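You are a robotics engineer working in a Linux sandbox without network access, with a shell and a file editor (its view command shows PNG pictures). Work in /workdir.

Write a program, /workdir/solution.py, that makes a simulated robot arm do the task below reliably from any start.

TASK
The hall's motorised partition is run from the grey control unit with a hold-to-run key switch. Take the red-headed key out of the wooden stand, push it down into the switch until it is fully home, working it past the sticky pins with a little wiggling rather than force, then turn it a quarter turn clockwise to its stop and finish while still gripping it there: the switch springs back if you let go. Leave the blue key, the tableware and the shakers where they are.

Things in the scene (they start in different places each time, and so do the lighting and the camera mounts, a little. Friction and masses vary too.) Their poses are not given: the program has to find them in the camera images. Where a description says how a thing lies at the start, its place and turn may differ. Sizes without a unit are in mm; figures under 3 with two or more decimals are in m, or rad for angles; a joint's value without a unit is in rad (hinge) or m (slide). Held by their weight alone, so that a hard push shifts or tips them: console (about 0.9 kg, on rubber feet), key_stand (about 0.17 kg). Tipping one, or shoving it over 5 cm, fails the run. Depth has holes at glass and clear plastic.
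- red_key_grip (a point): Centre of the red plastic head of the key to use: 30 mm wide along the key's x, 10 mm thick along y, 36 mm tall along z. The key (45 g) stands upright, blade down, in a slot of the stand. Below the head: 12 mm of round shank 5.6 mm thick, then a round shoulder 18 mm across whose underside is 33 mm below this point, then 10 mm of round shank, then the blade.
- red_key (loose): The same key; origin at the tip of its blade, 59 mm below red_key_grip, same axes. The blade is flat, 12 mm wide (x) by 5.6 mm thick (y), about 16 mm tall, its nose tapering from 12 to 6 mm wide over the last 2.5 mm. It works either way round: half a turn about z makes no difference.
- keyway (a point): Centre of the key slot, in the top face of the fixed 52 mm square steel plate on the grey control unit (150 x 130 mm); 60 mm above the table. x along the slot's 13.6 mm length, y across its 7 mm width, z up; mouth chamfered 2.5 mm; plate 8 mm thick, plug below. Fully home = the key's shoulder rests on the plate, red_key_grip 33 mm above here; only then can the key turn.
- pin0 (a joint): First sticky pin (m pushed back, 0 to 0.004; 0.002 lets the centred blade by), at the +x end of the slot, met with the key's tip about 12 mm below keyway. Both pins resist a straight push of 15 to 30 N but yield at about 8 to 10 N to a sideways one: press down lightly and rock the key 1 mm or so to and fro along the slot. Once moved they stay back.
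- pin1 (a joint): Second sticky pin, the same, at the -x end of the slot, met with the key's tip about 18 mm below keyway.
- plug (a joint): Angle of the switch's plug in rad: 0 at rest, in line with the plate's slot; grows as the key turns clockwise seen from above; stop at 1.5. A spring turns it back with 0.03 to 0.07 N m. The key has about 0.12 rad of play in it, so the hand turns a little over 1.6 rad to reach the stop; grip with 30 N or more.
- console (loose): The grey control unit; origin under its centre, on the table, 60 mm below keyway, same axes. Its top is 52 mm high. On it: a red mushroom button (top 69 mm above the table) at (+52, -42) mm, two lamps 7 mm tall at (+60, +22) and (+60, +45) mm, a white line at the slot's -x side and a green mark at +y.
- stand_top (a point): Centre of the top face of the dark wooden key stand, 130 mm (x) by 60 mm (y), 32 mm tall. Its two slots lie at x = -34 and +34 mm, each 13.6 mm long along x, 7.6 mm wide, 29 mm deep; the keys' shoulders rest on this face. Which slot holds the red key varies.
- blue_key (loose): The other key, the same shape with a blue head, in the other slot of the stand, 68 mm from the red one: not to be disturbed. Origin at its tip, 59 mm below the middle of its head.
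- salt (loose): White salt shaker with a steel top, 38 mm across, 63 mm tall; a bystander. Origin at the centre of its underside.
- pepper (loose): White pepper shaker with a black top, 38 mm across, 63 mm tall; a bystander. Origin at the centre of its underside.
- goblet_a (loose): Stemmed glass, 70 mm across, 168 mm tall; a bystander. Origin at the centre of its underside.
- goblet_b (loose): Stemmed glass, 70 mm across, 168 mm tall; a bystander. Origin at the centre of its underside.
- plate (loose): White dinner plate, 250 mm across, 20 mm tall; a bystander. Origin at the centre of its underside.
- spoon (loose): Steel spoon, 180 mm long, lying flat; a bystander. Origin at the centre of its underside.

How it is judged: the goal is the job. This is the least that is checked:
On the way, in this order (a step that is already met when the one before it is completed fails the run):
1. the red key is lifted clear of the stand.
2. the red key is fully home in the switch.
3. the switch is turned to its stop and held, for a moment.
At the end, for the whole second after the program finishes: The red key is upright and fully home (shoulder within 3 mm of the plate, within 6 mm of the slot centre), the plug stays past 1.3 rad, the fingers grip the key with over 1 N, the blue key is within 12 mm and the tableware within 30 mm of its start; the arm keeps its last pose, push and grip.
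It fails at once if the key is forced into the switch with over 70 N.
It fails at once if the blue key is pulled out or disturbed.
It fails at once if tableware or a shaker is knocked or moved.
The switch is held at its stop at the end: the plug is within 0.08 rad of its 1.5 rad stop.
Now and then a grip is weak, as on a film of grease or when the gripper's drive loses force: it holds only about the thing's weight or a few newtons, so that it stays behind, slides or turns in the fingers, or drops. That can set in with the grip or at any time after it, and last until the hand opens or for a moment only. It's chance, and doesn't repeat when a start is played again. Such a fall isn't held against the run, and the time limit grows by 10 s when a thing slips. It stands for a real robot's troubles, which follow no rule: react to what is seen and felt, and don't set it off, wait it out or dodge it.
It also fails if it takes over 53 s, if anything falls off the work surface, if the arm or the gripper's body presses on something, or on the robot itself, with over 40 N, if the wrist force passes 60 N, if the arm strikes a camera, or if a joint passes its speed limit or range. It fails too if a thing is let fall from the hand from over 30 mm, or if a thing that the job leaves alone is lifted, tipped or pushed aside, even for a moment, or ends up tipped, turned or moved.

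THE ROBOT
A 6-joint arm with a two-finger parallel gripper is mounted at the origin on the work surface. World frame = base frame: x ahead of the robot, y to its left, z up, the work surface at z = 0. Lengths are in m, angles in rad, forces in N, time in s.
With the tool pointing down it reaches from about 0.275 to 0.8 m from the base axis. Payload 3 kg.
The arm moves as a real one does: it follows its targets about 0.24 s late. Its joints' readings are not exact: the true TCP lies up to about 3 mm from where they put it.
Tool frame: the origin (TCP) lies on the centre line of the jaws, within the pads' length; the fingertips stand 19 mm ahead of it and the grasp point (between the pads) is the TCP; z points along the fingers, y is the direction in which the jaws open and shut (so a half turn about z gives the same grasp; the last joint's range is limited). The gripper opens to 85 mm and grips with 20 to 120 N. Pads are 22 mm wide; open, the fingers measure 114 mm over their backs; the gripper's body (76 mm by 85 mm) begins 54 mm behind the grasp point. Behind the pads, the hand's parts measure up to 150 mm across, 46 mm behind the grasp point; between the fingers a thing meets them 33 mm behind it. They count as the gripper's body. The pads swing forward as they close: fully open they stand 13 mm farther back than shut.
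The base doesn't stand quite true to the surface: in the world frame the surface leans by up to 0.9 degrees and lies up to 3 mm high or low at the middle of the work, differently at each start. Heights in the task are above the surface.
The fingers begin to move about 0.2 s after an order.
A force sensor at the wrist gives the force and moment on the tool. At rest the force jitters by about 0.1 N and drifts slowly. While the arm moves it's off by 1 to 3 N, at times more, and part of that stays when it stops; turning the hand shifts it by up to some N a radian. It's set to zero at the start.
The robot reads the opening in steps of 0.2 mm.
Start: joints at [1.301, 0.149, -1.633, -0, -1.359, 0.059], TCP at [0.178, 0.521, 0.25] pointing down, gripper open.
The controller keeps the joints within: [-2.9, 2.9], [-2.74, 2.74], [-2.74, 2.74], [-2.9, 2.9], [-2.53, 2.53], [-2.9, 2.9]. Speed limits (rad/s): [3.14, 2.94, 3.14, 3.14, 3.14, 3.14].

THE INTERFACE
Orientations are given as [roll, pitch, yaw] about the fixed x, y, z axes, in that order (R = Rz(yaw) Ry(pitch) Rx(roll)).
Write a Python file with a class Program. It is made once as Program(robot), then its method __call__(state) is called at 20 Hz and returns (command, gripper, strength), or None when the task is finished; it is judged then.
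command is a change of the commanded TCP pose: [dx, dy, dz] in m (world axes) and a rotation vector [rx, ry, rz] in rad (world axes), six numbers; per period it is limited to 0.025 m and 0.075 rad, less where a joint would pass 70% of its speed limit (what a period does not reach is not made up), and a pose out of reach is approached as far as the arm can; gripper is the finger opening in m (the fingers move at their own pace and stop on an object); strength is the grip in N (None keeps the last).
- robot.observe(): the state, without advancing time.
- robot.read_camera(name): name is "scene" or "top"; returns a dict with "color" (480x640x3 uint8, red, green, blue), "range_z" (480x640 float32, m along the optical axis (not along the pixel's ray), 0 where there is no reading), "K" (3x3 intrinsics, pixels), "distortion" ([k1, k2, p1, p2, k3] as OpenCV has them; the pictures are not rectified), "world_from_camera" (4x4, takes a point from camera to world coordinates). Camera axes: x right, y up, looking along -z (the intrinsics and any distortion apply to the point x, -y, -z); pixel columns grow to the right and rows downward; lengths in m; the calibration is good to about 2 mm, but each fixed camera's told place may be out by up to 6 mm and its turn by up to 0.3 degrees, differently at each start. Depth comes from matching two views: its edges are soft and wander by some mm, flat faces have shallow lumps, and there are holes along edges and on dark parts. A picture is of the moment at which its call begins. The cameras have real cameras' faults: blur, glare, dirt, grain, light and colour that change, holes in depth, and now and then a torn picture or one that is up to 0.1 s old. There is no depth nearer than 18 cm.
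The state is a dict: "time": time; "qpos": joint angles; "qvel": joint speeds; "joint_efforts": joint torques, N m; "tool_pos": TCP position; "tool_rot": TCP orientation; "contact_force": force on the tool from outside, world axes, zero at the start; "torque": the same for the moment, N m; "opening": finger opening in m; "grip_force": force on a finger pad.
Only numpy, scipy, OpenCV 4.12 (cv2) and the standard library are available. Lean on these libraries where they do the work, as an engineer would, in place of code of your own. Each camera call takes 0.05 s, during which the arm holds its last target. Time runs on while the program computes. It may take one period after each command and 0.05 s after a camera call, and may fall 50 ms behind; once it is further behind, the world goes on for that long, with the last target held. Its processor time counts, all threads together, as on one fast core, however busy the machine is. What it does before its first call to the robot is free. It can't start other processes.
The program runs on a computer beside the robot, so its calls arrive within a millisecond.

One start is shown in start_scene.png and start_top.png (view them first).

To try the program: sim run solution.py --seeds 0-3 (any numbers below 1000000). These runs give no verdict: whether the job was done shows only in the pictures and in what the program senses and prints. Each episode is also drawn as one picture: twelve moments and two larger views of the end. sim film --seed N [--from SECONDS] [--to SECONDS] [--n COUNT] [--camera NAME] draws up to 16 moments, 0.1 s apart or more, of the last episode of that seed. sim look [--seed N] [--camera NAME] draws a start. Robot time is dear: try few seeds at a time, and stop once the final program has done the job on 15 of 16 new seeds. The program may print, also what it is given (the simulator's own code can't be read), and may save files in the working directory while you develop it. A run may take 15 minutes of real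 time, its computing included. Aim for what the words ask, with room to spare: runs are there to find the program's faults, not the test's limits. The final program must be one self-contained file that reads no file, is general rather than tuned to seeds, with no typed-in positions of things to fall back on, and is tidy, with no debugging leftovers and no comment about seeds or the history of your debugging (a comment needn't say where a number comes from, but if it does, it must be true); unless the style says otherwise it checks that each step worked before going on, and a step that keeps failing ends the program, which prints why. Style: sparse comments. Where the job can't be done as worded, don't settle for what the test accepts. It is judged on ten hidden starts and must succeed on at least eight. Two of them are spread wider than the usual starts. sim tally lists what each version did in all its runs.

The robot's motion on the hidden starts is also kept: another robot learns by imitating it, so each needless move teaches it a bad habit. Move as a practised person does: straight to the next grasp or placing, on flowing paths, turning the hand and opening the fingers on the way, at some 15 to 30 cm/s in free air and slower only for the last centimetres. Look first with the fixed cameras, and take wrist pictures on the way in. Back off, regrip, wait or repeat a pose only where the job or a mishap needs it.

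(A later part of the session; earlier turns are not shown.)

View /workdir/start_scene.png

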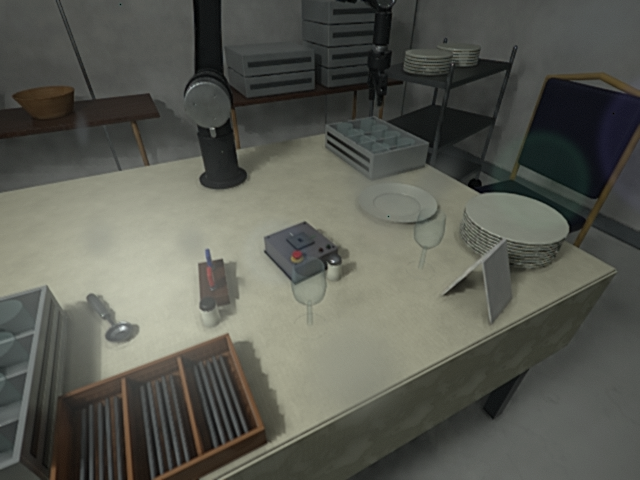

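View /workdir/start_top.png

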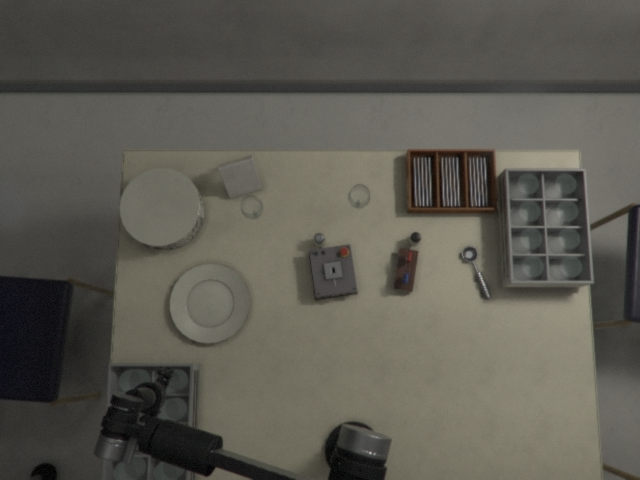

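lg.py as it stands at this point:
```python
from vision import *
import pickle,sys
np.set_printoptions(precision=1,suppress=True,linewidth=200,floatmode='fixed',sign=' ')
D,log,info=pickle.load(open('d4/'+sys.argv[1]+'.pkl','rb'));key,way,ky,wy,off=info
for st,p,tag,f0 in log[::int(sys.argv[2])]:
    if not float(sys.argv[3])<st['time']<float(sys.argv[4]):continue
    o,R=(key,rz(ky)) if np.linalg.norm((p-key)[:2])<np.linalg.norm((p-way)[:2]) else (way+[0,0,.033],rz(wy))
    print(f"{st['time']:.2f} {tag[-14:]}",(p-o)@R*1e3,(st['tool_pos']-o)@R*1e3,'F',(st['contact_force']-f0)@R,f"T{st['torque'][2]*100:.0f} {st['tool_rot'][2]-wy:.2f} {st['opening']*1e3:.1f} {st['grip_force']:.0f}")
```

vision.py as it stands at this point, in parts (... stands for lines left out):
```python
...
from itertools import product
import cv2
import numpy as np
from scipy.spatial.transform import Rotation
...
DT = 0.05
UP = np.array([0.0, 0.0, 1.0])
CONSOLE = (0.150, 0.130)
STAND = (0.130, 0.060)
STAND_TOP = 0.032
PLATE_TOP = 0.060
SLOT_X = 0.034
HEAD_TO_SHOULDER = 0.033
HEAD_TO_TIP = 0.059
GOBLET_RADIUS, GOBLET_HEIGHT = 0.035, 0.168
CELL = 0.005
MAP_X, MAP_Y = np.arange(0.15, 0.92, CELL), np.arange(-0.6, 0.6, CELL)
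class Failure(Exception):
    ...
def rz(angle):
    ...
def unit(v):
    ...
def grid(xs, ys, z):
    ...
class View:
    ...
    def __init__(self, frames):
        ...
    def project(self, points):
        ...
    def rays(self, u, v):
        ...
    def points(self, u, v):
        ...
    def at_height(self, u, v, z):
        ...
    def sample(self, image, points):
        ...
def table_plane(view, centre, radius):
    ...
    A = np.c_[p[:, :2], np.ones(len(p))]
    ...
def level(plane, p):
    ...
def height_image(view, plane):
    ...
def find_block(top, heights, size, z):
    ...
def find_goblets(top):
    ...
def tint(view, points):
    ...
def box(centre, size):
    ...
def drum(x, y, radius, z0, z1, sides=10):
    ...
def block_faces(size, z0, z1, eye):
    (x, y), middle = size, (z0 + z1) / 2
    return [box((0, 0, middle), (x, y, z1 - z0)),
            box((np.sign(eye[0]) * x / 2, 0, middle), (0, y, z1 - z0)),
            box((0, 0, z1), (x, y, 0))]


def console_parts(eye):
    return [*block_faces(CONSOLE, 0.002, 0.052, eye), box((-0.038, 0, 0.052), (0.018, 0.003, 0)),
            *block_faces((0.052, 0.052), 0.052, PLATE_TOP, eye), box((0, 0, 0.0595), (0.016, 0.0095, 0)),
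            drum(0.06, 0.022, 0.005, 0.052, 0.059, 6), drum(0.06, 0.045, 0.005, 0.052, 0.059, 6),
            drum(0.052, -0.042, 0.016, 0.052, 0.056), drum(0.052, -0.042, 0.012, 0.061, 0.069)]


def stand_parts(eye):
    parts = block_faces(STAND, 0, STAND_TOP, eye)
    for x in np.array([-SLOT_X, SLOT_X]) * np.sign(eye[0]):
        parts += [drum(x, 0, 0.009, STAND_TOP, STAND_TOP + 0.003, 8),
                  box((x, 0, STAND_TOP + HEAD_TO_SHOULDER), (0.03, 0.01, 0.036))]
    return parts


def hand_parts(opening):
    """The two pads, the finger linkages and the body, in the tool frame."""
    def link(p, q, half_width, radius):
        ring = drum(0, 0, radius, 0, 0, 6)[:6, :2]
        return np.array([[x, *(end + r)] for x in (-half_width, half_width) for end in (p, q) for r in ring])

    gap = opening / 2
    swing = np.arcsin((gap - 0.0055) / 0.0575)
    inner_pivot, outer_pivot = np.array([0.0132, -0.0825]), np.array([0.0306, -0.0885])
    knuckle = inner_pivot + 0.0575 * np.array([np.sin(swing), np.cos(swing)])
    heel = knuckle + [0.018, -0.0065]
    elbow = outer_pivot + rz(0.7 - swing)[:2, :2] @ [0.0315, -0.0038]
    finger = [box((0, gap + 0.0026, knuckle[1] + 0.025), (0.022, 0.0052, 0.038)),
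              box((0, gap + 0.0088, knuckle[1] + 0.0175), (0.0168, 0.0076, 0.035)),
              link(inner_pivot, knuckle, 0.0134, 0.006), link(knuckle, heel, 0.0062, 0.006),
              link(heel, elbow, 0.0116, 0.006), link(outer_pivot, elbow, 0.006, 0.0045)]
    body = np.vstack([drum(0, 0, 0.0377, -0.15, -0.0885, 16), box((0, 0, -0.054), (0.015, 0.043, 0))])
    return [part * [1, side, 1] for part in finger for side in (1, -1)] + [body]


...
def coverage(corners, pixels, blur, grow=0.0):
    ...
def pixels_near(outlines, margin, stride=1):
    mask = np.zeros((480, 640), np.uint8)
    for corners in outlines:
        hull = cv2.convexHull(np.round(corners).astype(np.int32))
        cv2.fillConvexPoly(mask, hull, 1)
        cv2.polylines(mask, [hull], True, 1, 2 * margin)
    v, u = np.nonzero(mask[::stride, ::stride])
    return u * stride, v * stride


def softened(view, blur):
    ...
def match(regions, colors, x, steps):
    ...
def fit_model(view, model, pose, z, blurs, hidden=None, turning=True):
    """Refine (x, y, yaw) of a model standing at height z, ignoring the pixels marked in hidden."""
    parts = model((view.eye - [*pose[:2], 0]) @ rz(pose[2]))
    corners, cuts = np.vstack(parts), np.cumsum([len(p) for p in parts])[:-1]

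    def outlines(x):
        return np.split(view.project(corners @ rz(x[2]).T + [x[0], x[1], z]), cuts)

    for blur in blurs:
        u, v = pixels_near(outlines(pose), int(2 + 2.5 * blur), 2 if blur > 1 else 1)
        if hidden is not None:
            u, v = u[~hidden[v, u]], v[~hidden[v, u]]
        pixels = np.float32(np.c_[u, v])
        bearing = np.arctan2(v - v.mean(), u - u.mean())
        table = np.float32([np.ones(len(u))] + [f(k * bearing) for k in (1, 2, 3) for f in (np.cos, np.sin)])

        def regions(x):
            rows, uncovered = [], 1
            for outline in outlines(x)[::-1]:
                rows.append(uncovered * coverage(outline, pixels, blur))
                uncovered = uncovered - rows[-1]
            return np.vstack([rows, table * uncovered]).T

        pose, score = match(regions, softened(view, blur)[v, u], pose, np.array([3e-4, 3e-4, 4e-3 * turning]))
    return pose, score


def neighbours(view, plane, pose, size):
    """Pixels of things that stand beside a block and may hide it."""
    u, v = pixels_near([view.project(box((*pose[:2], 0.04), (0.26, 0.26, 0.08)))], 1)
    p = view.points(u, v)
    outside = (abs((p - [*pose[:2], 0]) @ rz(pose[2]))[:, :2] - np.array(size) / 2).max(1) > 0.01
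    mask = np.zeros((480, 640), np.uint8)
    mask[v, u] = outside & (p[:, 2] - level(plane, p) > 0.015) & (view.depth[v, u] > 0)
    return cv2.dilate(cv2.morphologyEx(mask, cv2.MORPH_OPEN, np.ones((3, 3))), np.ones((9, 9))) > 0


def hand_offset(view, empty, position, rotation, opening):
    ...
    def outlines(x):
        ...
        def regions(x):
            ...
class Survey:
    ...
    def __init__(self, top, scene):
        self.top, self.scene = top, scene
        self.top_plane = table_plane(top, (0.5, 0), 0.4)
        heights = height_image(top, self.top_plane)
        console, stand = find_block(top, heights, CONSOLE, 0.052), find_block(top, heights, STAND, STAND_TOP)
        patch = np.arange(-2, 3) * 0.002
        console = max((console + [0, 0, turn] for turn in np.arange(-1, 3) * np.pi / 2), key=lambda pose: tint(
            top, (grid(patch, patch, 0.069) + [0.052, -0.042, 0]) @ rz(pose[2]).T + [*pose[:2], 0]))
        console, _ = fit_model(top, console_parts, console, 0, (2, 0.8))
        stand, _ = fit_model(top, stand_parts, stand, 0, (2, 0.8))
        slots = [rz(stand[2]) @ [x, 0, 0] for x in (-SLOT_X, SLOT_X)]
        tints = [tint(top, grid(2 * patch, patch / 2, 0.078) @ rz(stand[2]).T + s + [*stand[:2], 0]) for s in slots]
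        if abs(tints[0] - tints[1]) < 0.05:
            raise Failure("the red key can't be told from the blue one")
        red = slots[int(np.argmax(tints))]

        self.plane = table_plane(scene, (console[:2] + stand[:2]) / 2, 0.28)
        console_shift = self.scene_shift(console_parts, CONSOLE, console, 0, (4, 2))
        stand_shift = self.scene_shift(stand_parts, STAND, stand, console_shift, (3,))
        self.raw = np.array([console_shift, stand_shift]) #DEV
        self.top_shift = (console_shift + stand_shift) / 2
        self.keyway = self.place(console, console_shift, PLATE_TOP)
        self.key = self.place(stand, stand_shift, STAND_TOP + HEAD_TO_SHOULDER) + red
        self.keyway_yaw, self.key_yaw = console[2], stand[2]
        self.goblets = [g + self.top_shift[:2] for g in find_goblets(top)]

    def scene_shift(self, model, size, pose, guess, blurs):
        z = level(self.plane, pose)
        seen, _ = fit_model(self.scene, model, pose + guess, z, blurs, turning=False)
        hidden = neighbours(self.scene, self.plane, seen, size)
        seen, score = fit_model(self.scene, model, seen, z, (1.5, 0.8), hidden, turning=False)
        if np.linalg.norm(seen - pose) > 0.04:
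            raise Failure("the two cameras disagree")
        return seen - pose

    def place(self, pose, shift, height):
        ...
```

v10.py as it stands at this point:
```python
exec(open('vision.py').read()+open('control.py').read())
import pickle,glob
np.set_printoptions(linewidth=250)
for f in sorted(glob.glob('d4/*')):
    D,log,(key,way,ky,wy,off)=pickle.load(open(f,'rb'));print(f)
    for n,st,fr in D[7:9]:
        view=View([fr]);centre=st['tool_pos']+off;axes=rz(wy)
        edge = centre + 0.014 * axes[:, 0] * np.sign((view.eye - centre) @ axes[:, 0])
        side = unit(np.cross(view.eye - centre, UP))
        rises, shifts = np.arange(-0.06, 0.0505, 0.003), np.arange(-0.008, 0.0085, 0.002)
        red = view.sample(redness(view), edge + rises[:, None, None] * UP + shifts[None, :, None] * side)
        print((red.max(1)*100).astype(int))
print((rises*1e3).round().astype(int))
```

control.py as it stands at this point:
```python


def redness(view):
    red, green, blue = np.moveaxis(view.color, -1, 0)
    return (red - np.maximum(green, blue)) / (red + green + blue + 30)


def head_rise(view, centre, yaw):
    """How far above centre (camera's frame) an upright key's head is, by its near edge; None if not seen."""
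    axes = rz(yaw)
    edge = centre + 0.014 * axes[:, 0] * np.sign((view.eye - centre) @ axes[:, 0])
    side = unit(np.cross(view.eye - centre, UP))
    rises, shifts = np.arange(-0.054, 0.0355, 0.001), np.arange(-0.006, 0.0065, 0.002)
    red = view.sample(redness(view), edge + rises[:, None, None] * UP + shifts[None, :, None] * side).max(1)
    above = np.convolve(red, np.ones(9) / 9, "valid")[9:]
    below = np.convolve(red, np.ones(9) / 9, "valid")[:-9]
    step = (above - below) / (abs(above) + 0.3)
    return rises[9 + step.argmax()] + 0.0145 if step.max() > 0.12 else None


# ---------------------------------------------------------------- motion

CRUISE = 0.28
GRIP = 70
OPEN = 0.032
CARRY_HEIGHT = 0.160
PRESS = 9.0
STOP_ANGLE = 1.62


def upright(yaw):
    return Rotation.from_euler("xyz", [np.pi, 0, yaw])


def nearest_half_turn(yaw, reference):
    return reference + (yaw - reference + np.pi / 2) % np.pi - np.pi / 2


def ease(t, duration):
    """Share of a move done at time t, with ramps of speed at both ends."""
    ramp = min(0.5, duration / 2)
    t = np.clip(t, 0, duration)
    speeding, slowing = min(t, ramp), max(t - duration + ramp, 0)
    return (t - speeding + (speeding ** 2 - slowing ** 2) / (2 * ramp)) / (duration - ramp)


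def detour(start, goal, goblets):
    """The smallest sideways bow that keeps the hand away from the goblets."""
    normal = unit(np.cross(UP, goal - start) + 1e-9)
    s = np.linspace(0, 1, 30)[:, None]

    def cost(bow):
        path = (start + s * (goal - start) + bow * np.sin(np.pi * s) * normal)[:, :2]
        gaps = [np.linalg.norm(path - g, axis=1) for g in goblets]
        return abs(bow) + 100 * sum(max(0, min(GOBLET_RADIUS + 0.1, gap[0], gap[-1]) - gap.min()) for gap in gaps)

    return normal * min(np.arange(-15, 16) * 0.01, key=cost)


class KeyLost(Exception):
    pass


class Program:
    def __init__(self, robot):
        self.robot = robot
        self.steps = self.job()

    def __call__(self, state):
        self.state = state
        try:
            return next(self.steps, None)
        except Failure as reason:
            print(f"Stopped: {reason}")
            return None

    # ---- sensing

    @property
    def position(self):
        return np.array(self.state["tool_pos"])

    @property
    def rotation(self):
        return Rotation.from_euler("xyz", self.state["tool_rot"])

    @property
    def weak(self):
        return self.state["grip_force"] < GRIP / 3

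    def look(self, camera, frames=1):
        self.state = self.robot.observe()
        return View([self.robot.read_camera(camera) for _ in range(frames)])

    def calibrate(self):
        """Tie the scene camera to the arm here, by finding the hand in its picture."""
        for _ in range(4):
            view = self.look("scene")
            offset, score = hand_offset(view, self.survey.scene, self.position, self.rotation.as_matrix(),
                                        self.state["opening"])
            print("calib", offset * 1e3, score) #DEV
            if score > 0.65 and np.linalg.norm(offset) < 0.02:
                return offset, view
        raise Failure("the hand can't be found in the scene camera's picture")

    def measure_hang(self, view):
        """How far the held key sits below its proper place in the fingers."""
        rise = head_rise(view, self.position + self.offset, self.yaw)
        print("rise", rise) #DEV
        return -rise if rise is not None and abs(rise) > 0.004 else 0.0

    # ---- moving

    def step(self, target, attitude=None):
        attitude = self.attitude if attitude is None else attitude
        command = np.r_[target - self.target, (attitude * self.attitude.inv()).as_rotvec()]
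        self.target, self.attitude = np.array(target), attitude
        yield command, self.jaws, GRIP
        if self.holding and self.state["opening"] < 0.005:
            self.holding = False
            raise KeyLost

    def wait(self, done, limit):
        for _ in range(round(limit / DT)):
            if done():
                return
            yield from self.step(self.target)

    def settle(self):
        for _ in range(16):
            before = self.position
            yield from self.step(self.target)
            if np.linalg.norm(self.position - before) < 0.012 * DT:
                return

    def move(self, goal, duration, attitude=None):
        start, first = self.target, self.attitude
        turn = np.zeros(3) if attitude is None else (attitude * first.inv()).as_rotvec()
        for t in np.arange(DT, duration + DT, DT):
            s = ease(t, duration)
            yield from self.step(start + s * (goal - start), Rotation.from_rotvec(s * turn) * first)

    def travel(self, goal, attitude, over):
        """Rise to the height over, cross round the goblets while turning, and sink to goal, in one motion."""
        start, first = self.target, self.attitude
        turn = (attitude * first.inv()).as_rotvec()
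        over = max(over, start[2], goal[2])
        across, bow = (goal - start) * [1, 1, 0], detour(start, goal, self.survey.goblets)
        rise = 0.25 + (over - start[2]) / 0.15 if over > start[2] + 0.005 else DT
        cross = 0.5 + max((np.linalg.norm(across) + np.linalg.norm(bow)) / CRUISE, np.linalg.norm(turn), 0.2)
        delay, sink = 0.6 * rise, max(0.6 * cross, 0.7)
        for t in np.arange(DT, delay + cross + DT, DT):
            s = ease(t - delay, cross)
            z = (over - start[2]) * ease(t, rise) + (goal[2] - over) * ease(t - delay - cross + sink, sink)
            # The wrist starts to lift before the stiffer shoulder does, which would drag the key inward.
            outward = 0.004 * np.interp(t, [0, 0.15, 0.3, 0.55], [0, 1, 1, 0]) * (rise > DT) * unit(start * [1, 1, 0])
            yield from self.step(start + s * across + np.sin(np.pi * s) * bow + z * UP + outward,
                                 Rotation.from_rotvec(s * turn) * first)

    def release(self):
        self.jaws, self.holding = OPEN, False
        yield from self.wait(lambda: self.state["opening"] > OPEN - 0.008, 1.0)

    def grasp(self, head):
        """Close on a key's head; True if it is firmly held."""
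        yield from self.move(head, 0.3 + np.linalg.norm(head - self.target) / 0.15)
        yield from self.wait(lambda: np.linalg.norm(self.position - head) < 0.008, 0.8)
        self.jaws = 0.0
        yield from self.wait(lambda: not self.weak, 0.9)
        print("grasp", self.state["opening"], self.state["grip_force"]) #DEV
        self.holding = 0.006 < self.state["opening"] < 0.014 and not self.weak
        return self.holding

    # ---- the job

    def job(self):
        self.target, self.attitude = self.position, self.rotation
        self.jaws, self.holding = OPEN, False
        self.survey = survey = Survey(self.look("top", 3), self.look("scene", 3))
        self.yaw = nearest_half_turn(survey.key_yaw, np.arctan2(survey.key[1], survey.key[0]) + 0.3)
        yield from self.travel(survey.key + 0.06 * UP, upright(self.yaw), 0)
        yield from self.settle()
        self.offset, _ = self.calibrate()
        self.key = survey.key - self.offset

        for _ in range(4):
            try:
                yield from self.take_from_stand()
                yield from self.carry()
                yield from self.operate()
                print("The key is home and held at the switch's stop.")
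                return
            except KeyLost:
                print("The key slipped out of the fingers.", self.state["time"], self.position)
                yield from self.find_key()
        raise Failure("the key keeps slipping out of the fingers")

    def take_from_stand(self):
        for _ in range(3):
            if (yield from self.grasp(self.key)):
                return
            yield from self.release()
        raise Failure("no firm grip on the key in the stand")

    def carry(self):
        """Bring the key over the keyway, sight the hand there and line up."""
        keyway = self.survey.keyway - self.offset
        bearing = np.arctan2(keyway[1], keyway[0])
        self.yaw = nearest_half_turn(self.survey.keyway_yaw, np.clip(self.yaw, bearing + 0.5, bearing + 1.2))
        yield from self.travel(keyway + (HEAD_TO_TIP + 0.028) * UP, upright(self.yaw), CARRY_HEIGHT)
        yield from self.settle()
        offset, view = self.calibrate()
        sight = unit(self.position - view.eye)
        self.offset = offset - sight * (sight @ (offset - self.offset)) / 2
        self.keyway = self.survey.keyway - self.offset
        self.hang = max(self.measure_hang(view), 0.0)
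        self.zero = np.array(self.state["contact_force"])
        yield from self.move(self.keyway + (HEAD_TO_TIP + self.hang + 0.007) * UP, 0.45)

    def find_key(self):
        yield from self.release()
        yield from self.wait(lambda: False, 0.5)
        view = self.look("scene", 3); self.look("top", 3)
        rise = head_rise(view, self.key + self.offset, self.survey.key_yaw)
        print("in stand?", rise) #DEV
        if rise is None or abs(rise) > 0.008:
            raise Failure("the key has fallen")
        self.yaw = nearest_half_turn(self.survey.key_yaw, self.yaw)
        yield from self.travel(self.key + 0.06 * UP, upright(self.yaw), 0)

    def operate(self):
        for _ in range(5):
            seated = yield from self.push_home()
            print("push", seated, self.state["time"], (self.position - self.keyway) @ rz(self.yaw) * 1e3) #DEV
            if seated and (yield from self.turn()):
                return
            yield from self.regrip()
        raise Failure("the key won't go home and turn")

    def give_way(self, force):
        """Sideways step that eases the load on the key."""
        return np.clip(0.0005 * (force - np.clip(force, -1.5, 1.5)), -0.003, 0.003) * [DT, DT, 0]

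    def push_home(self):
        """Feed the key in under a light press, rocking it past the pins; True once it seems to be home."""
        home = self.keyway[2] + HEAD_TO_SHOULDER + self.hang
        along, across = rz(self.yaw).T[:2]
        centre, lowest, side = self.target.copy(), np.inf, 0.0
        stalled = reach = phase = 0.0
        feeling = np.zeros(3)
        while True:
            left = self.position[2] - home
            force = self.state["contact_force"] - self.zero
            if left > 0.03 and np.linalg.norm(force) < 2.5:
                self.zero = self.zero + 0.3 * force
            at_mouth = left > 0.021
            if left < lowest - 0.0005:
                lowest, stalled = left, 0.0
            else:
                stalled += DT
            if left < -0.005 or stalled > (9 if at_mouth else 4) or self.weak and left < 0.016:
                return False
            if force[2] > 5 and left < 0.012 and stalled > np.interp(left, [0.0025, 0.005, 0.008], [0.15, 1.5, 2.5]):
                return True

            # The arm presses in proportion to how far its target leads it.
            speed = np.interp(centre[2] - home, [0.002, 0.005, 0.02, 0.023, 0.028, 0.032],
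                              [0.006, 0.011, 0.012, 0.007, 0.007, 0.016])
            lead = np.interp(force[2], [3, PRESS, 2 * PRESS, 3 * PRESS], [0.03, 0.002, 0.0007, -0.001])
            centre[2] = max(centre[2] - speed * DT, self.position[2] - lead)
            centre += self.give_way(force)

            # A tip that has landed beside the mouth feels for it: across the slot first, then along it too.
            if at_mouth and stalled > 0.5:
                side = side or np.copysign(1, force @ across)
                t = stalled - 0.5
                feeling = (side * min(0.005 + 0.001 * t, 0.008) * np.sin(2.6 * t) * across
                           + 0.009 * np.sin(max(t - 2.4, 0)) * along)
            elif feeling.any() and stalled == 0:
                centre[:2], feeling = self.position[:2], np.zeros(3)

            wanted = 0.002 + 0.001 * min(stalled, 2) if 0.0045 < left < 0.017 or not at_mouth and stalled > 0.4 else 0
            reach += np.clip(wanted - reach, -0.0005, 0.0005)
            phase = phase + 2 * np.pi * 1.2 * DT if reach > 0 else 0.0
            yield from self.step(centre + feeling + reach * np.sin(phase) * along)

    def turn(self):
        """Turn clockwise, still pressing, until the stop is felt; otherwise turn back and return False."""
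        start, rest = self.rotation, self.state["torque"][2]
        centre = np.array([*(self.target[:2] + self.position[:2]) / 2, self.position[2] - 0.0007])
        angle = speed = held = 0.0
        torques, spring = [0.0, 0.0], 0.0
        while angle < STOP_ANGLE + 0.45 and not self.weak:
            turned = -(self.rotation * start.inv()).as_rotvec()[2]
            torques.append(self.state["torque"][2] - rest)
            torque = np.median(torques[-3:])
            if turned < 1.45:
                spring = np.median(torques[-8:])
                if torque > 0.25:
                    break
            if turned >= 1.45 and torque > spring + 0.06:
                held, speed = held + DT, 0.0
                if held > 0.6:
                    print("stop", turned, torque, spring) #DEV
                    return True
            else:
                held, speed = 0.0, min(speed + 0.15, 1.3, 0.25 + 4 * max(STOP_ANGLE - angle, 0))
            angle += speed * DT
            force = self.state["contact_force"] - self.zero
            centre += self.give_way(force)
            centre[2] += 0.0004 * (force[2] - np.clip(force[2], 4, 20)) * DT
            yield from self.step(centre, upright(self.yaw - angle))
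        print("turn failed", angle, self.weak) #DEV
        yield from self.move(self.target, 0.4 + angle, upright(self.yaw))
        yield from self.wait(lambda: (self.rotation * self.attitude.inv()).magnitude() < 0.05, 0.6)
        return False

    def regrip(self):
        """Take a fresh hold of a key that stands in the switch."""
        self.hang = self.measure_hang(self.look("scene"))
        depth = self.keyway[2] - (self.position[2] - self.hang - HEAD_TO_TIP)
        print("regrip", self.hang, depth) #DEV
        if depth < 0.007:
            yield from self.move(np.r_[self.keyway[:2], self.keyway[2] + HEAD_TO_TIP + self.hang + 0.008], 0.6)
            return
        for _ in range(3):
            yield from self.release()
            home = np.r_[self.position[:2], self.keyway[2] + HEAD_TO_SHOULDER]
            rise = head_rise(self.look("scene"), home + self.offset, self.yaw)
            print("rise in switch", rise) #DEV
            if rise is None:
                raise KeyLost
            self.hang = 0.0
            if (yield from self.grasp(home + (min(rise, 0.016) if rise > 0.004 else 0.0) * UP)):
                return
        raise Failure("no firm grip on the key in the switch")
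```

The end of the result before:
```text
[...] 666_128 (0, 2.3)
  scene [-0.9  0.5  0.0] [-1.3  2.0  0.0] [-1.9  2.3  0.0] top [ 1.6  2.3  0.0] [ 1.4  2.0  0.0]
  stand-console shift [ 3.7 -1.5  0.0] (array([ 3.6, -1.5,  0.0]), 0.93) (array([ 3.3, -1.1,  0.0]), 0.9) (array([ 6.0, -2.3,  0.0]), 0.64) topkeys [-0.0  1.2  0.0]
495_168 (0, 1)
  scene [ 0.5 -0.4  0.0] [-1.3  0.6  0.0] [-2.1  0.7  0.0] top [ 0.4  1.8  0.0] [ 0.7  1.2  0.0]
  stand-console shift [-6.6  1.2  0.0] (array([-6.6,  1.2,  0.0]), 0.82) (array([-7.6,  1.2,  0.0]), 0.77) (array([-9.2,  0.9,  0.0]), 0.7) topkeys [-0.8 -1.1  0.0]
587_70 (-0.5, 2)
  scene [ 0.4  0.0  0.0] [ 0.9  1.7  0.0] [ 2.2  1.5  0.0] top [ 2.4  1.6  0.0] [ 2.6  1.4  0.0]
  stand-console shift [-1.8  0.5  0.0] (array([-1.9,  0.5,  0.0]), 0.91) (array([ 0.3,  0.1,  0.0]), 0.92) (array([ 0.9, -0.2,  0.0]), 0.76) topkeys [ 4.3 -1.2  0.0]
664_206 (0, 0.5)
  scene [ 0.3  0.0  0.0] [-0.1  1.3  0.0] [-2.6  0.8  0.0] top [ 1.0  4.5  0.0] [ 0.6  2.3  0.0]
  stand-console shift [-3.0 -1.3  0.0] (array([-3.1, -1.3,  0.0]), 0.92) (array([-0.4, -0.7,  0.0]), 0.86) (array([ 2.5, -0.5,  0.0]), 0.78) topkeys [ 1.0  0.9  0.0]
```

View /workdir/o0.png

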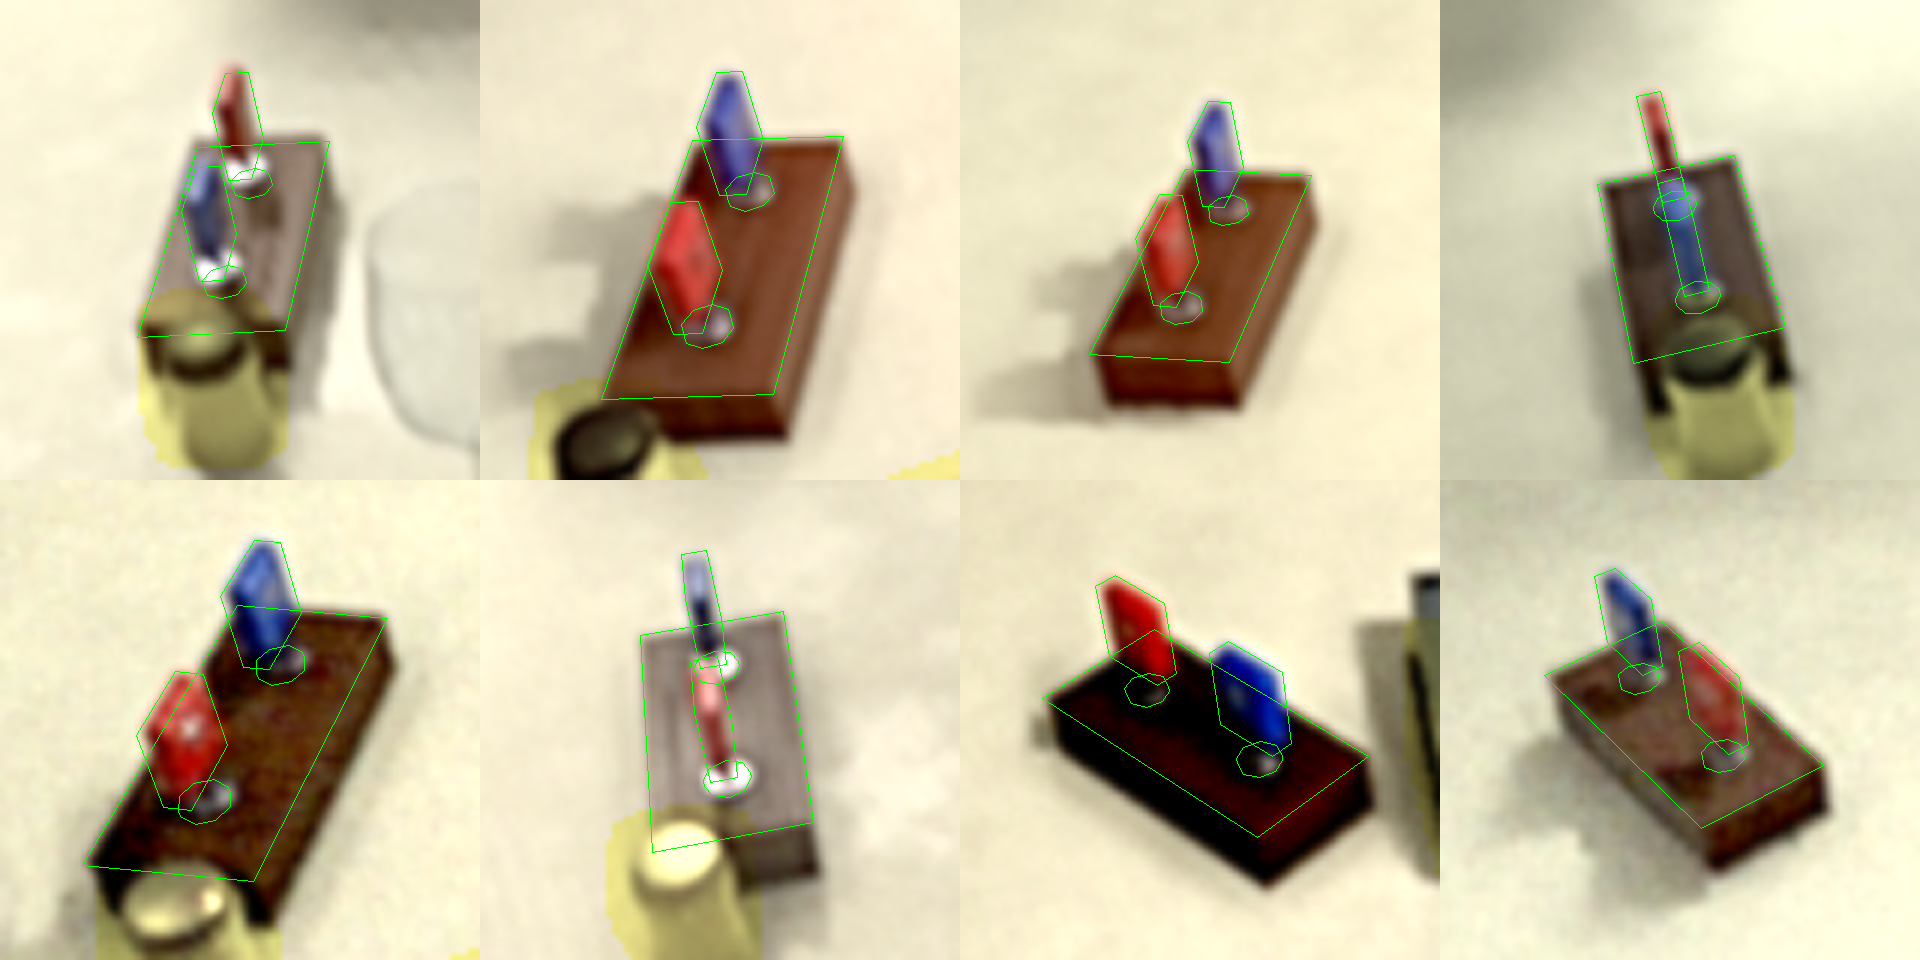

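```bash
cd /workdir; cat > tq.py <<'E'
from vision import *
import pickle,sys
np.set_printoptions(linewidth=220)
A=np.r_[.3,.8,1.2,1.4,1.5,np.arange(1.56,1.82,.02)];print(' '*8,(A*100).round().astype(int))
for f in sys.argv[1:]:
    D,log,(key,way,ky,wy,off)=pickle.load(open(f'd4/{f}.pkl','rb'));L=[l for l in log if l[2].endswith('turn') and l[0]['time']>log[-1][0]['time']-5]
    a=np.array([wy-l[0]['tool_rot'][2] for l in L]);t=np.array([l[0]['torque'][2] for l in L]);t-=t[:3].mean()
    print(f'{f:8}',np.array([int(100*np.interp(x,np.maximum.accumulate(a),t,right=0))+100 for x in A]),'Fmax',max(np.linalg.norm(l[0]['contact_force']-l[3]) for l in L).round(0))
E
python3 tq.py 672_72 429_135 621_179 622_108 666_128 495_168 587_70 664_206; python3 lg.py 622_108 3 12.7 18
```

```text
         [ 30  80 120 140 150 156 158 160 162 164 166 168 170 172 174 176 178 180]
672_72   [111 113 112 112 113 112 112 112 113 114 115 119 119 119 118 119 125 127] Fmax 33.0
429_135  [106 106 107 109 109 108 108 108 108 108 108 109 113 116 120 124 100 100] Fmax 23.0
621_179  [107 110 110 111 112 111 111 111 112 112 112 112 115 118 122 124 128 100] Fmax 27.0
622_108  [105 109 111 112 112 110 109 109 109 109 109 109 113 117 119 122 124 100] Fmax 35.0
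666_128  [104 104 106 107 106 107 106 106 105 106 106 107 110 114 117 122 126 100] Fmax 17.0
495_168  [109 110 112 112 111 112 113 112 111 113 112 112 116 121 124 127 128 100] Fmax 24.0
587_70   [106 107 108 108 108 108 109 109 109 108 109 109 112 114 119 123 127 100] Fmax 16.0
664_206  [104 105 108 109 108 107 107 108 108 108 107 109 113 117 119 124 100 100] Fmax 11.0
12.77 operate/turn [ 0.9 -0.2  0.7] [ 1.3 -0.2  1.4] F [-6.5  0.3  8.1] T-1 0.00 9.3 69
12.92 operate/turn [ 0.5 -0.1  0.7] [ 1.4 -0.2  1.4] F [-7.2  0.6  8.5] T1 0.00 9.3 69
13.07 operate/turn [ 0.1 -0.0  0.7] [ 1.4 -0.2  1.5] F [-6.2  0.8  7.8] T0 -0.03 9.3 69
13.22 operate/turn [-0.2  0.0  0.7] [ 1.4 -0.2  1.5] F [-5.8 -0.7  8.6] T1 -0.11 9.3 69
13.37 operate/turn [-0.4  0.1  0.7] [ 1.4 -0.2  1.5] F [-6.4 -0.5  8.2] T5 -0.25 9.3 69
13.52 operate/turn [-0.9 -0.0  0.7] [ 1.3 -0.3  1.5] F [-8.0 -3.2  8.1] T5 -0.43 9.3 69
13.67 operate/turn [-1.2 -0.3  0.7] [ 1.3 -0.3  1.4] F [-5.7 -5.4 14.1] T7 -0.62 9.3 70
13.82 operate/turn [-1.6 -0.6  0.7] [ 1.2 -0.4  1.4] F [-8.3 -8.6 15.0] T9 -0.81 9.3 70
13.97 operate/turn [-1.9 -1.0  0.8] [ 1.1 -0.4  1.3] F [-7.4 -7.0 21.8] T11 -1.00 9.3 71
14.12 operate/turn [-2.3 -1.3  0.9] [ 1.0 -0.4  1.3] F [-10.2  -9.1  22.9] T11 -1.20 9.3 71
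14.27 operate/turn [-2.8 -1.5  1.5] [ 0.9 -0.4  1.3] F [-12.3  -9.7  31.4] T12 -1.38 9.3 73
14.42 operate/turn [-3.3 -1.8  2.0] [ 0.6 -0.4  1.3] F [-10.0 -10.4  26.0] T12 -1.51 9.3 72
14.57 operate/turn [-3.6 -2.2  2.1] [ 0.2 -0.2  1.4] F [-5.7 -9.4 19.5] T9 -1.59 9.3 71
14.72 operate/turn [-3.8 -2.6  2.1] [ 0.1 -0.2  1.4] F [-5.1 -9.7 18.4] T9 -1.64 9.3 71
14.87 operate/turn [-4.0 -3.0  2.1] [-0.0 -0.2  1.4] F [-4.7 -9.8 17.9] T9 -1.68 9.3 71
15.02 operate/turn [-4.2 -3.4  2.1] [-0.1 -0.2  1.4] F [ -5.0 -10.2  17.8] T16 -1.71 9.3 71
15.17 operate/turn [-4.4 -3.8  2.1] [-0.2 -0.1  1.4] F [-4.4 -9.9 17.2] T21 -1.75 9.3 71
15.32 operate/turn [-4.6 -4.2  2.1] [-0.2 -0.1  1.4] F [-3.6 -9.6 16.5] T24 -1.78 9.3 71
15.47 operate/turn [-4.8 -4.6  2.1] [-0.3 -0.3  1.4] F [-3.5 -6.2 17.2] T26 -1.79 9.3 71
15.62 operate/turn [-4.9 -4.8  2.1] [-0.4 -0.4  1.4] F [-1.5 -4.3 16.2] T26 -1.79 9.3 71
```

```bash
cd /workdir; python3 - <<'E'
v=open('vision.py').read()
def rep(s,a,b):
    assert a in s,a
    return s.replace(a,b)
v=rep(v,'''def console_parts(eye):
    return [*block_faces(CONSOLE, 0.002, 0.052, eye), box((-0.038, 0, 0.052), (0.018, 0.003, 0)),
            *block_faces((0.052, 0.052), 0.052, PLATE_TOP, eye), box((0, 0, 0.0595), (0.016, 0.0095, 0)),
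''','''def plate_parts(eye):
    return [*block_faces((0.052, 0.052), 0.052, PLATE_TOP, eye), box((0, 0, 0.0595), (0.016, 0.0095, 0))]


def console_parts(eye):
    return [*block_faces(CONSOLE, 0.002, 0.052, eye), box((-0.038, 0, 0.052), (0.018, 0.003, 0)), *plate_parts(eye),
''')
v=rep(v,'''def stand_parts(eye):
    parts = block_faces(STAND, 0, STAND_TOP, eye)
''','''def stand_top_parts(eye):
    parts = [box((0, 0, STAND_TOP), (*STAND, 0))]
''')
v=rep(v,'''def hand_parts''','''def stand_parts(eye):
    return block_faces(STAND, 0, STAND_TOP, eye)[:2] + stand_top_parts(eye)


def hand_parts''')
v=rep(v,'''        stand, _ = fit_model(top, stand_parts, stand, 0, (2, 0.8))
''','''        console, _ = fit_model(top, plate_parts, console, 0, (0.8,), turning=False)
        stand, _ = fit_model(top, stand_parts, stand, 0, (2, 0.8))
''')
v=rep(v,'self.scene_shift(console_parts, CONSOLE, console, 0, (4, 2))','self.scene_shift(console_parts, plate_parts, CONSOLE, console, 0, (4, 2))')
v=rep(v,'self.scene_shift(stand_parts, STAND','self.scene_shift(stand_parts, stand_top_parts, STAND')
v=rep(v,'''model, size, pose, guess, blurs):
''','''model, detail, size, pose, guess, blurs):
        """Where the scene camera sees a thing, less the top camera's pose. Shadows blur its foot, so end on detail."""
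''')
v=rep(v,'''        seen, score = fit_model(self.scene, model, seen, z, (1.5, 0.8), hidden, turning=False)
''','''        seen, _ = fit_model(self.scene, model, seen, z, (1.5,), hidden, turning=False)
        seen, _ = fit_model(self.scene, detail, seen, z, (1.0, 0.8), hidden, turning=False)
''')
v=v.replace(', _ = fit_model',' = fit_model').replace('pose, score = match(regions, softened(view, blur)[v, u], pose','pose, _ = match(regions, softened(view, blur)[v, u], pose').replace('    return pose, score','    return pose')
v=rep(v,'''    mask = np.zeros((480, 640), np.uint8)
    mask[v, u] = outside &''','''    in_front = (p - pose)[:, :2] @ (view.eye - pose)[:2] > 0
    mask = np.zeros((480, 640), np.uint8)
    mask[v, u] = outside & in_front &''')
open('vision.py','w').write(v)
c=open('control.py').read()
c=rep(c,'abs(rise) > 0.004','abs(rise) > 0.006')
c=rep(c,'STOP_ANGLE = 1.62','STOP_ANGLE = 1.67')
c=rep(c,'turned >= 1.45 and torque > spring + 0.06','turned >= 1.45 and torque > spring + (0.035 if turned > 1.63 else 0.1)')
c=rep(c,'0.25 + 4 * max','0.12 + 5 * max').replace('STOP_ANGLE + 0.45','STOP_ANGLE + 0.3')
c=rep(c,'if left < lowest - 0.0005:','if left < lowest - (0.0013 if at_mouth and force[2] > 8 else 0.0005):')
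c=rep(c,'or not at_mouth and stalled > 0.4','or stalled > 0.3')
c=rep(c,'at_mouth and stalled > 0.5','at_mouth and stalled > 0.8')
c=rep(c,'t = stalled - 0.5','t = stalled - 0.8')
c=rep(c,'min(0.005 + 0.001 * t, 0.008) * np.sin(2.6 * t)','0.008 * np.sin(2.4 * t)').replace('t - 2.4, 0','t - 2.6, 0')
c=rep(c,'0.0005 * (force - np.clip(force, -1.5, 1.5)), -0.003, 0.003','0.0008 * (force - np.clip(force, -1.5, 1.5)), -0.005, 0.005')
c=rep(c,'if force[2] > 5 and left < 0.012 and stalled > np.interp(left, [0.0025, 0.005, 0.008], [0.15, 1.5, 2.5]):','''patience = np.interp(left + self.hang / 2, [0.0025, 0.005, 0.008], [0.15, 1.5, 2.5])
            if force[2] > 5 and left < 0.012 and stalled > patience:''')
open('control.py','w').write(c)
E
cat vision.py control.py dev.py > t3.py; sim run t3.py --seeds 3-4 | grep -v -e drawn -e 'key is home'; sim run t3.py --seeds 10-21 | grep -v -e drawn -e 'key is home'
```

```text
seed 3: ran (17.88 s, 0.33 s of it while the program computed)
  peaks (forces smoothed over 0.04 s; joint_speed as a share of its limit): {'wrist_N': 21.1, 'joint_speed': 0.41}
  printed:
    calib [ 1.653   2.032  -1.4762] 0.91420376
    grasp 0.009264 68.32850575447083
    calib [ 0.215  -0.8573 -2.668 ] 0.8927511
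    rise 0.0015000000000000378
    push True 13.7833 [-1.3726  0.499  33.3395]
    stop 1.7307695089301631 0.16044041293680844 0.06794698298988783
    427_137 drag 0.8 raw [3.4 4.7 5.  6.1] end [-1.4  1.  33.5] [ 0.9 -1.8  8.3] mouth 15.4
seed 4: ran (16.5 s, 0.35 s of it while the program computed)
  peaks (forces smoothed over 0.04 s; joint_speed as a share of its limit): {'wrist_N': 30.0, 'joint_speed': 0.41}
  printed:
    calib [-2.8813 -0.1864  3.1686] 0.9406123
    grasp 0.009264 68.81770133972168
    calib [-3.0423  0.4782  2.8435] 0.8029032
    rise -0.004499999999999968
    push True 12.3 [ 1.2483  0.7578 34.8585]
    stop 1.7455458781339888 0.20067701564605436 0.09712317739770013
    669_72 drag 1.4 raw [ 3.8  0.5  2.5 -1.1] end [ 0.8  0.5 34.8] [ 0.1  3.2 20. ] mouth 6.0
2 run
seed 10: ran (18.43 s, 0.38 s of it while the program computed)
  peaks (forces smoothed over 0.04 s; joint_speed as a share of its limit): {'wrist_N': 33.79, 'joint_speed': 0.4}
  printed:
    calib [ 1.8225  5.6727 -1.4277] 0.921158
    grasp 0.009264 68.89709115028381
    calib [ 0.2898  4.4228 -1.2828] 0.8605479
    rise 0.0015000000000000378
    push True 14.2333 [ 0.0318  0.1858 34.3139]
    stop 1.7286464687266672 0.161535980449057 0.07928423200335004
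    544_179 drag 0.9 raw [5.7 1.7 7.2 1.5] end [-0.9 -0.6 34.3] [ 4.1 -1.4 15.5] mouth 0.6
seed 11: ran (19.42 s, 0.33 s of it while the program computed)
  peaks (forces smoothed over 0.04 s; joint_speed as a share of its limit): {'wrist_N': 22.53, 'joint_speed': 0.41}
  printed:
    calib [ 0.0056 -2.4267  0.3389] 0.9223428
    grasp 0.009071000000000001 68.76107811927795
    calib [-2.2156 -4.2055 -0.318 ] 0.7862867
    rise -0.008499999999999971
    push False 13.725 [-0.1173  2.295  36.4547]
    rise -0.000499999999999964
    regrip 0.0 0.022545285496507778
    rise in switch 0.0005000000000000369
    grasp 0.009264 68.48812580108643
    push True 15.275 [ 2.4473  2.4692 33.5934]
    stop 1.7300971208062867 0.21217720250788352 0.09742950873253142
    593_141 drag 1.7 raw [ 7.6 -4.5  6.6 -3.4] end [ 2.7  1.7 33.5] [ 1.6 -0.5 13.8] mouth 7.7
seed 12: ran (16.97 s, 0.37 s of it while the program computed)
  peaks (forces smoothed over 0.04 s; joint_speed as a share of its limit): {'wrist_N': 39.31, 'joint_speed': 0.4}
  printed:
    calib [ 0.3638  2.188  -6.3219] 0.9170478
    grasp 0.009264 68.64944100379944
    calib [ 0.4204  1.1219 -7.4592] 0.84595823
    rise -0.0054999999999999685
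    push True 12.7667 [-0.4265  1.6243 35.2177]
    stop 1.7330187202994585 0.2125713571014788 0.09745721997227397
    476_117 drag 1.0 raw [ -1.1  -3.6   6.3 -10.7] end [-1.2  0.4 35.4] [4.7 3.2 4.3] mouth 5.7
seed 13: ran (15.82 s, 0.37 s of it while the program computed)
  peaks (forces smoothed over 0.04 s; joint_speed as a share of its limit): {'wrist_N': 29.9, 'joint_speed': 0.41}
  printed:
    calib [-0.2226  0.5606  0.3228] 0.92396617
    grasp 0.009071000000000001 68.59243869781494
    calib [ 0.0966 -0.56    0.4123] 0.848302
    rise -0.002499999999999966
    push True 11.5667 [ 0.069   0.4117 34.5754]
    stop 1.7408078185348779 0.1835116840402637 0.08585532549003913
    559_115 drag 0.8 raw [-4.2 -4.2 -2.8 -1.8] end [-1.2 -0.2 34.5] [-1.4  0.3 15.8] mouth 1.9
seed 14: ran (17.65 s, 0.35 s of it while the program computed)
  peaks (forces smoothed over 0.04 s; joint_speed as a share of its limit): {'wrist_N': 20.01, 'joint_speed': 0.41}
  printed:
    calib [-1.8673  2.7127 -2.6176] 0.9088593
    grasp 0.009264 68.8187313079834
    calib [-3.7044  1.9992 -0.8795] 0.87772286
    rise -0.002499999999999966
    push True 13.5 [ 0.4276  0.7306 34.4031]
    stop 1.7315616609552733 0.2093243698990689 0.09250408751480832
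    474_212 drag 1.4 raw [-0.3 -2.   5.4 -3.9] end [ 1.5  1.7 34.4] [-2.7 -1.2 20.2] mouth 7.5
seed 15: ran (18.86 s, 0.36 s of it while the program computed)
  peaks (forces smoothed over 0.04 s; joint_speed as a share of its limit): {'wrist_N': 19.24, 'joint_speed': 0.41}
  printed:
    calib [ 1.0104  0.3595 -1.9995] 0.94555336
    grasp 0.009264 68.37529063224792
    calib [ 0.4611 -1.2251 -1.4304] 0.8609349
    rise -0.006499999999999969
    push True 13.8583 [-2.326   1.6947 38.8549]
    stop 1.8366399738365808 0.15826017838350342 0.0892528043404571
    660_179 drag 1.3 raw [ 5.1 -6.7  9.4 -8.7] end [-1.2  0.8 34.5] [-3.7  1.6  5.2] mouth 19.7
seed 16: ran (19.66 s, 0.36 s of it while the program computed)
  peaks (forces smoothed over 0.04 s; joint_speed as a share of its limit): {'wrist_N': 21.22, 'joint_speed': 0.41}
  printed:
    calib [ 0.9698  5.0074 -6.3289] 0.9199673
    grasp 0.009264 69.04786348342896
    calib [ 1.2841  4.1917 -5.5494] 0.8582361
    rise -0.006499999999999969
    push False 13.4583 [-0.2387 -0.2198 34.3431]
    rise -0.0034999999999999667
    regrip 0.0 0.024656872799652625
    rise in switch -0.001499999999999965
    grasp 0.009264 68.82994651794434
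    push True 15.6083 [-1.1935  0.3945 31.6189]
    stop 1.7212279620503375 0.19138716651179746 0.1054582746169609
    564_184 drag 1.4 raw [ 3.4 13.4  6.2 10. ] end [-0.3  1.6 31.6] [-1.  -2.5 11.3] mouth 0.7
seed 17: ran (17.23 s, 0.33 s of it while the program computed)
  peaks (forces smoothed over 0.04 s; joint_speed as a share of its limit): {'wrist_N': 20.25, 'joint_speed': 0.41}
  printed:
    calib [7.5157 0.6057 0.9682] 0.94381124
    grasp 0.009071000000000001 68.62358808517456
    calib [ 4.661  -2.2085  0.4828] 0.88186836
    rise 0.0005000000000000369
    push True 13.0333 [ 0.2917 -0.0392 34.9264]
    stop 1.7408598540888571 0.17762711858779504 0.07060000334550287
    590_160 drag 1.2 raw [ 15.6 -10.   19.6  -9.4] end [ 0.1  0.4 34.9] [-2.2 -1.3 20.7] mouth 0.7
seed 18: ran (18.32 s, 0.38 s of it while the program computed)
  peaks (forces smoothed over 0.04 s; joint_speed as a share of its limit): {'wrist_N': 35.55, 'joint_speed': 0.41}
  printed:
    calib [ 3.5331  5.0879 -4.9451] 0.92298144
    grasp 0.009071000000000001 69.16066646575928
    calib [ 4.5485  1.0524 -3.2616] 0.8287397
    rise -0.004499999999999968
    push True 13.925 [-0.2058  1.2959 34.5415]
    stop 1.760426521490346 0.1888883325936302 0.08878299271545062
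    651_257 drag 1.1 raw [ 5.  -4.7  6.9 -1.9] end [-1.6  0.1 34.5] [-3.6  4.1 19.2] mouth 7.7
seed 19: ran (16.6 s, 0.35 s of it while the program computed)
  peaks (forces smoothed over 0.04 s; joint_speed as a share of its limit): {'wrist_N': 27.94, 'joint_speed': 0.41}
  printed:
    calib [-1.896   2.521   1.2856] 0.93609595
    grasp 0.009071000000000001 68.78866195678711
    calib [-2.4866  1.1554  1.5121] 0.84187555
    rise -0.001499999999999965
    push True 12.5 [ 0.1327  0.1374 34.5329]
    stop 1.7264771233104694 0.16496651790676314 0.08627329501131883
    462_76 drag 1.3 raw [ -5.2  -5.1  -1.9 -10.7] end [-0.4  0.1 34.6] [ 4.5 -1.4 14.5] mouth 0.5
seed 20: ran (24.6 s, 0.4 s of it while the program computed)
  peaks (forces smoothed over 0.04 s; joint_speed as a share of its limit): {'wrist_N': 20.43, 'joint_speed': 0.41}
  printed:
    calib [-0.4038 -0.9047 -1.6097] 0.89507484
    grasp 0.009264 68.78501057624817
    calib [-0.7051 -1.3204 -2.5311] 0.8835635
    rise 0.0005000000000000369
    push False 11.5 [ 0.0689  0.2111 48.6868]
    rise -0.002499999999999966
    regrip 0.0 0.010313182091530225
    rise in switch 0.006500000000000042
    grasp 0.009264 68.87044787406921
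    push True 13.65 [ 0.7394  0.3009 34.7972]
    turn failed 0.7899999999999998 False
    rise 0.01550000000000005
    regrip -0.01550000000000005 0.00890093591772937
    rise in switch 0.006500000000000042
    grasp 0.009264 68.46308469772339
    push True 19.35 [ 0.8305  0.9664 30.0279]
    stop 1.8661368240205432 0.22946239519638706 0.130983407290856
    588_70 drag 0.8 raw [2.7 5.5 2.6 6.1] end [ 2.9  2.6 30. ] [ 3.3 -3.6  6.8] mouth 0.9
seed 21: ran (19.2 s, 0.3 s of it while the program computed)
  peaks (forces smoothed over 0.04 s; joint_speed as a share of its limit): {'wrist_N': 37.37, 'joint_speed': 0.41}
  printed:
    calib [-0.5483  0.2028  2.8523] 0.9105388
    grasp 0.009264 68.81845235824585
    calib [-1.5647 -0.6855  4.1114] 0.8741238
    rise -0.00749999999999997
    push True 15.15 [-1.9947  1.2397 38.0576]
    stop 1.7131940663518037 0.18372297347604194 0.08381697800601395
    694_187 drag 0.9 raw [ -6.4 -11.3  -4.2  -8. ] end [-2.8  0.4 38. ] [ 3.7 -1.6 16.3] mouth 20.2
12 run
```

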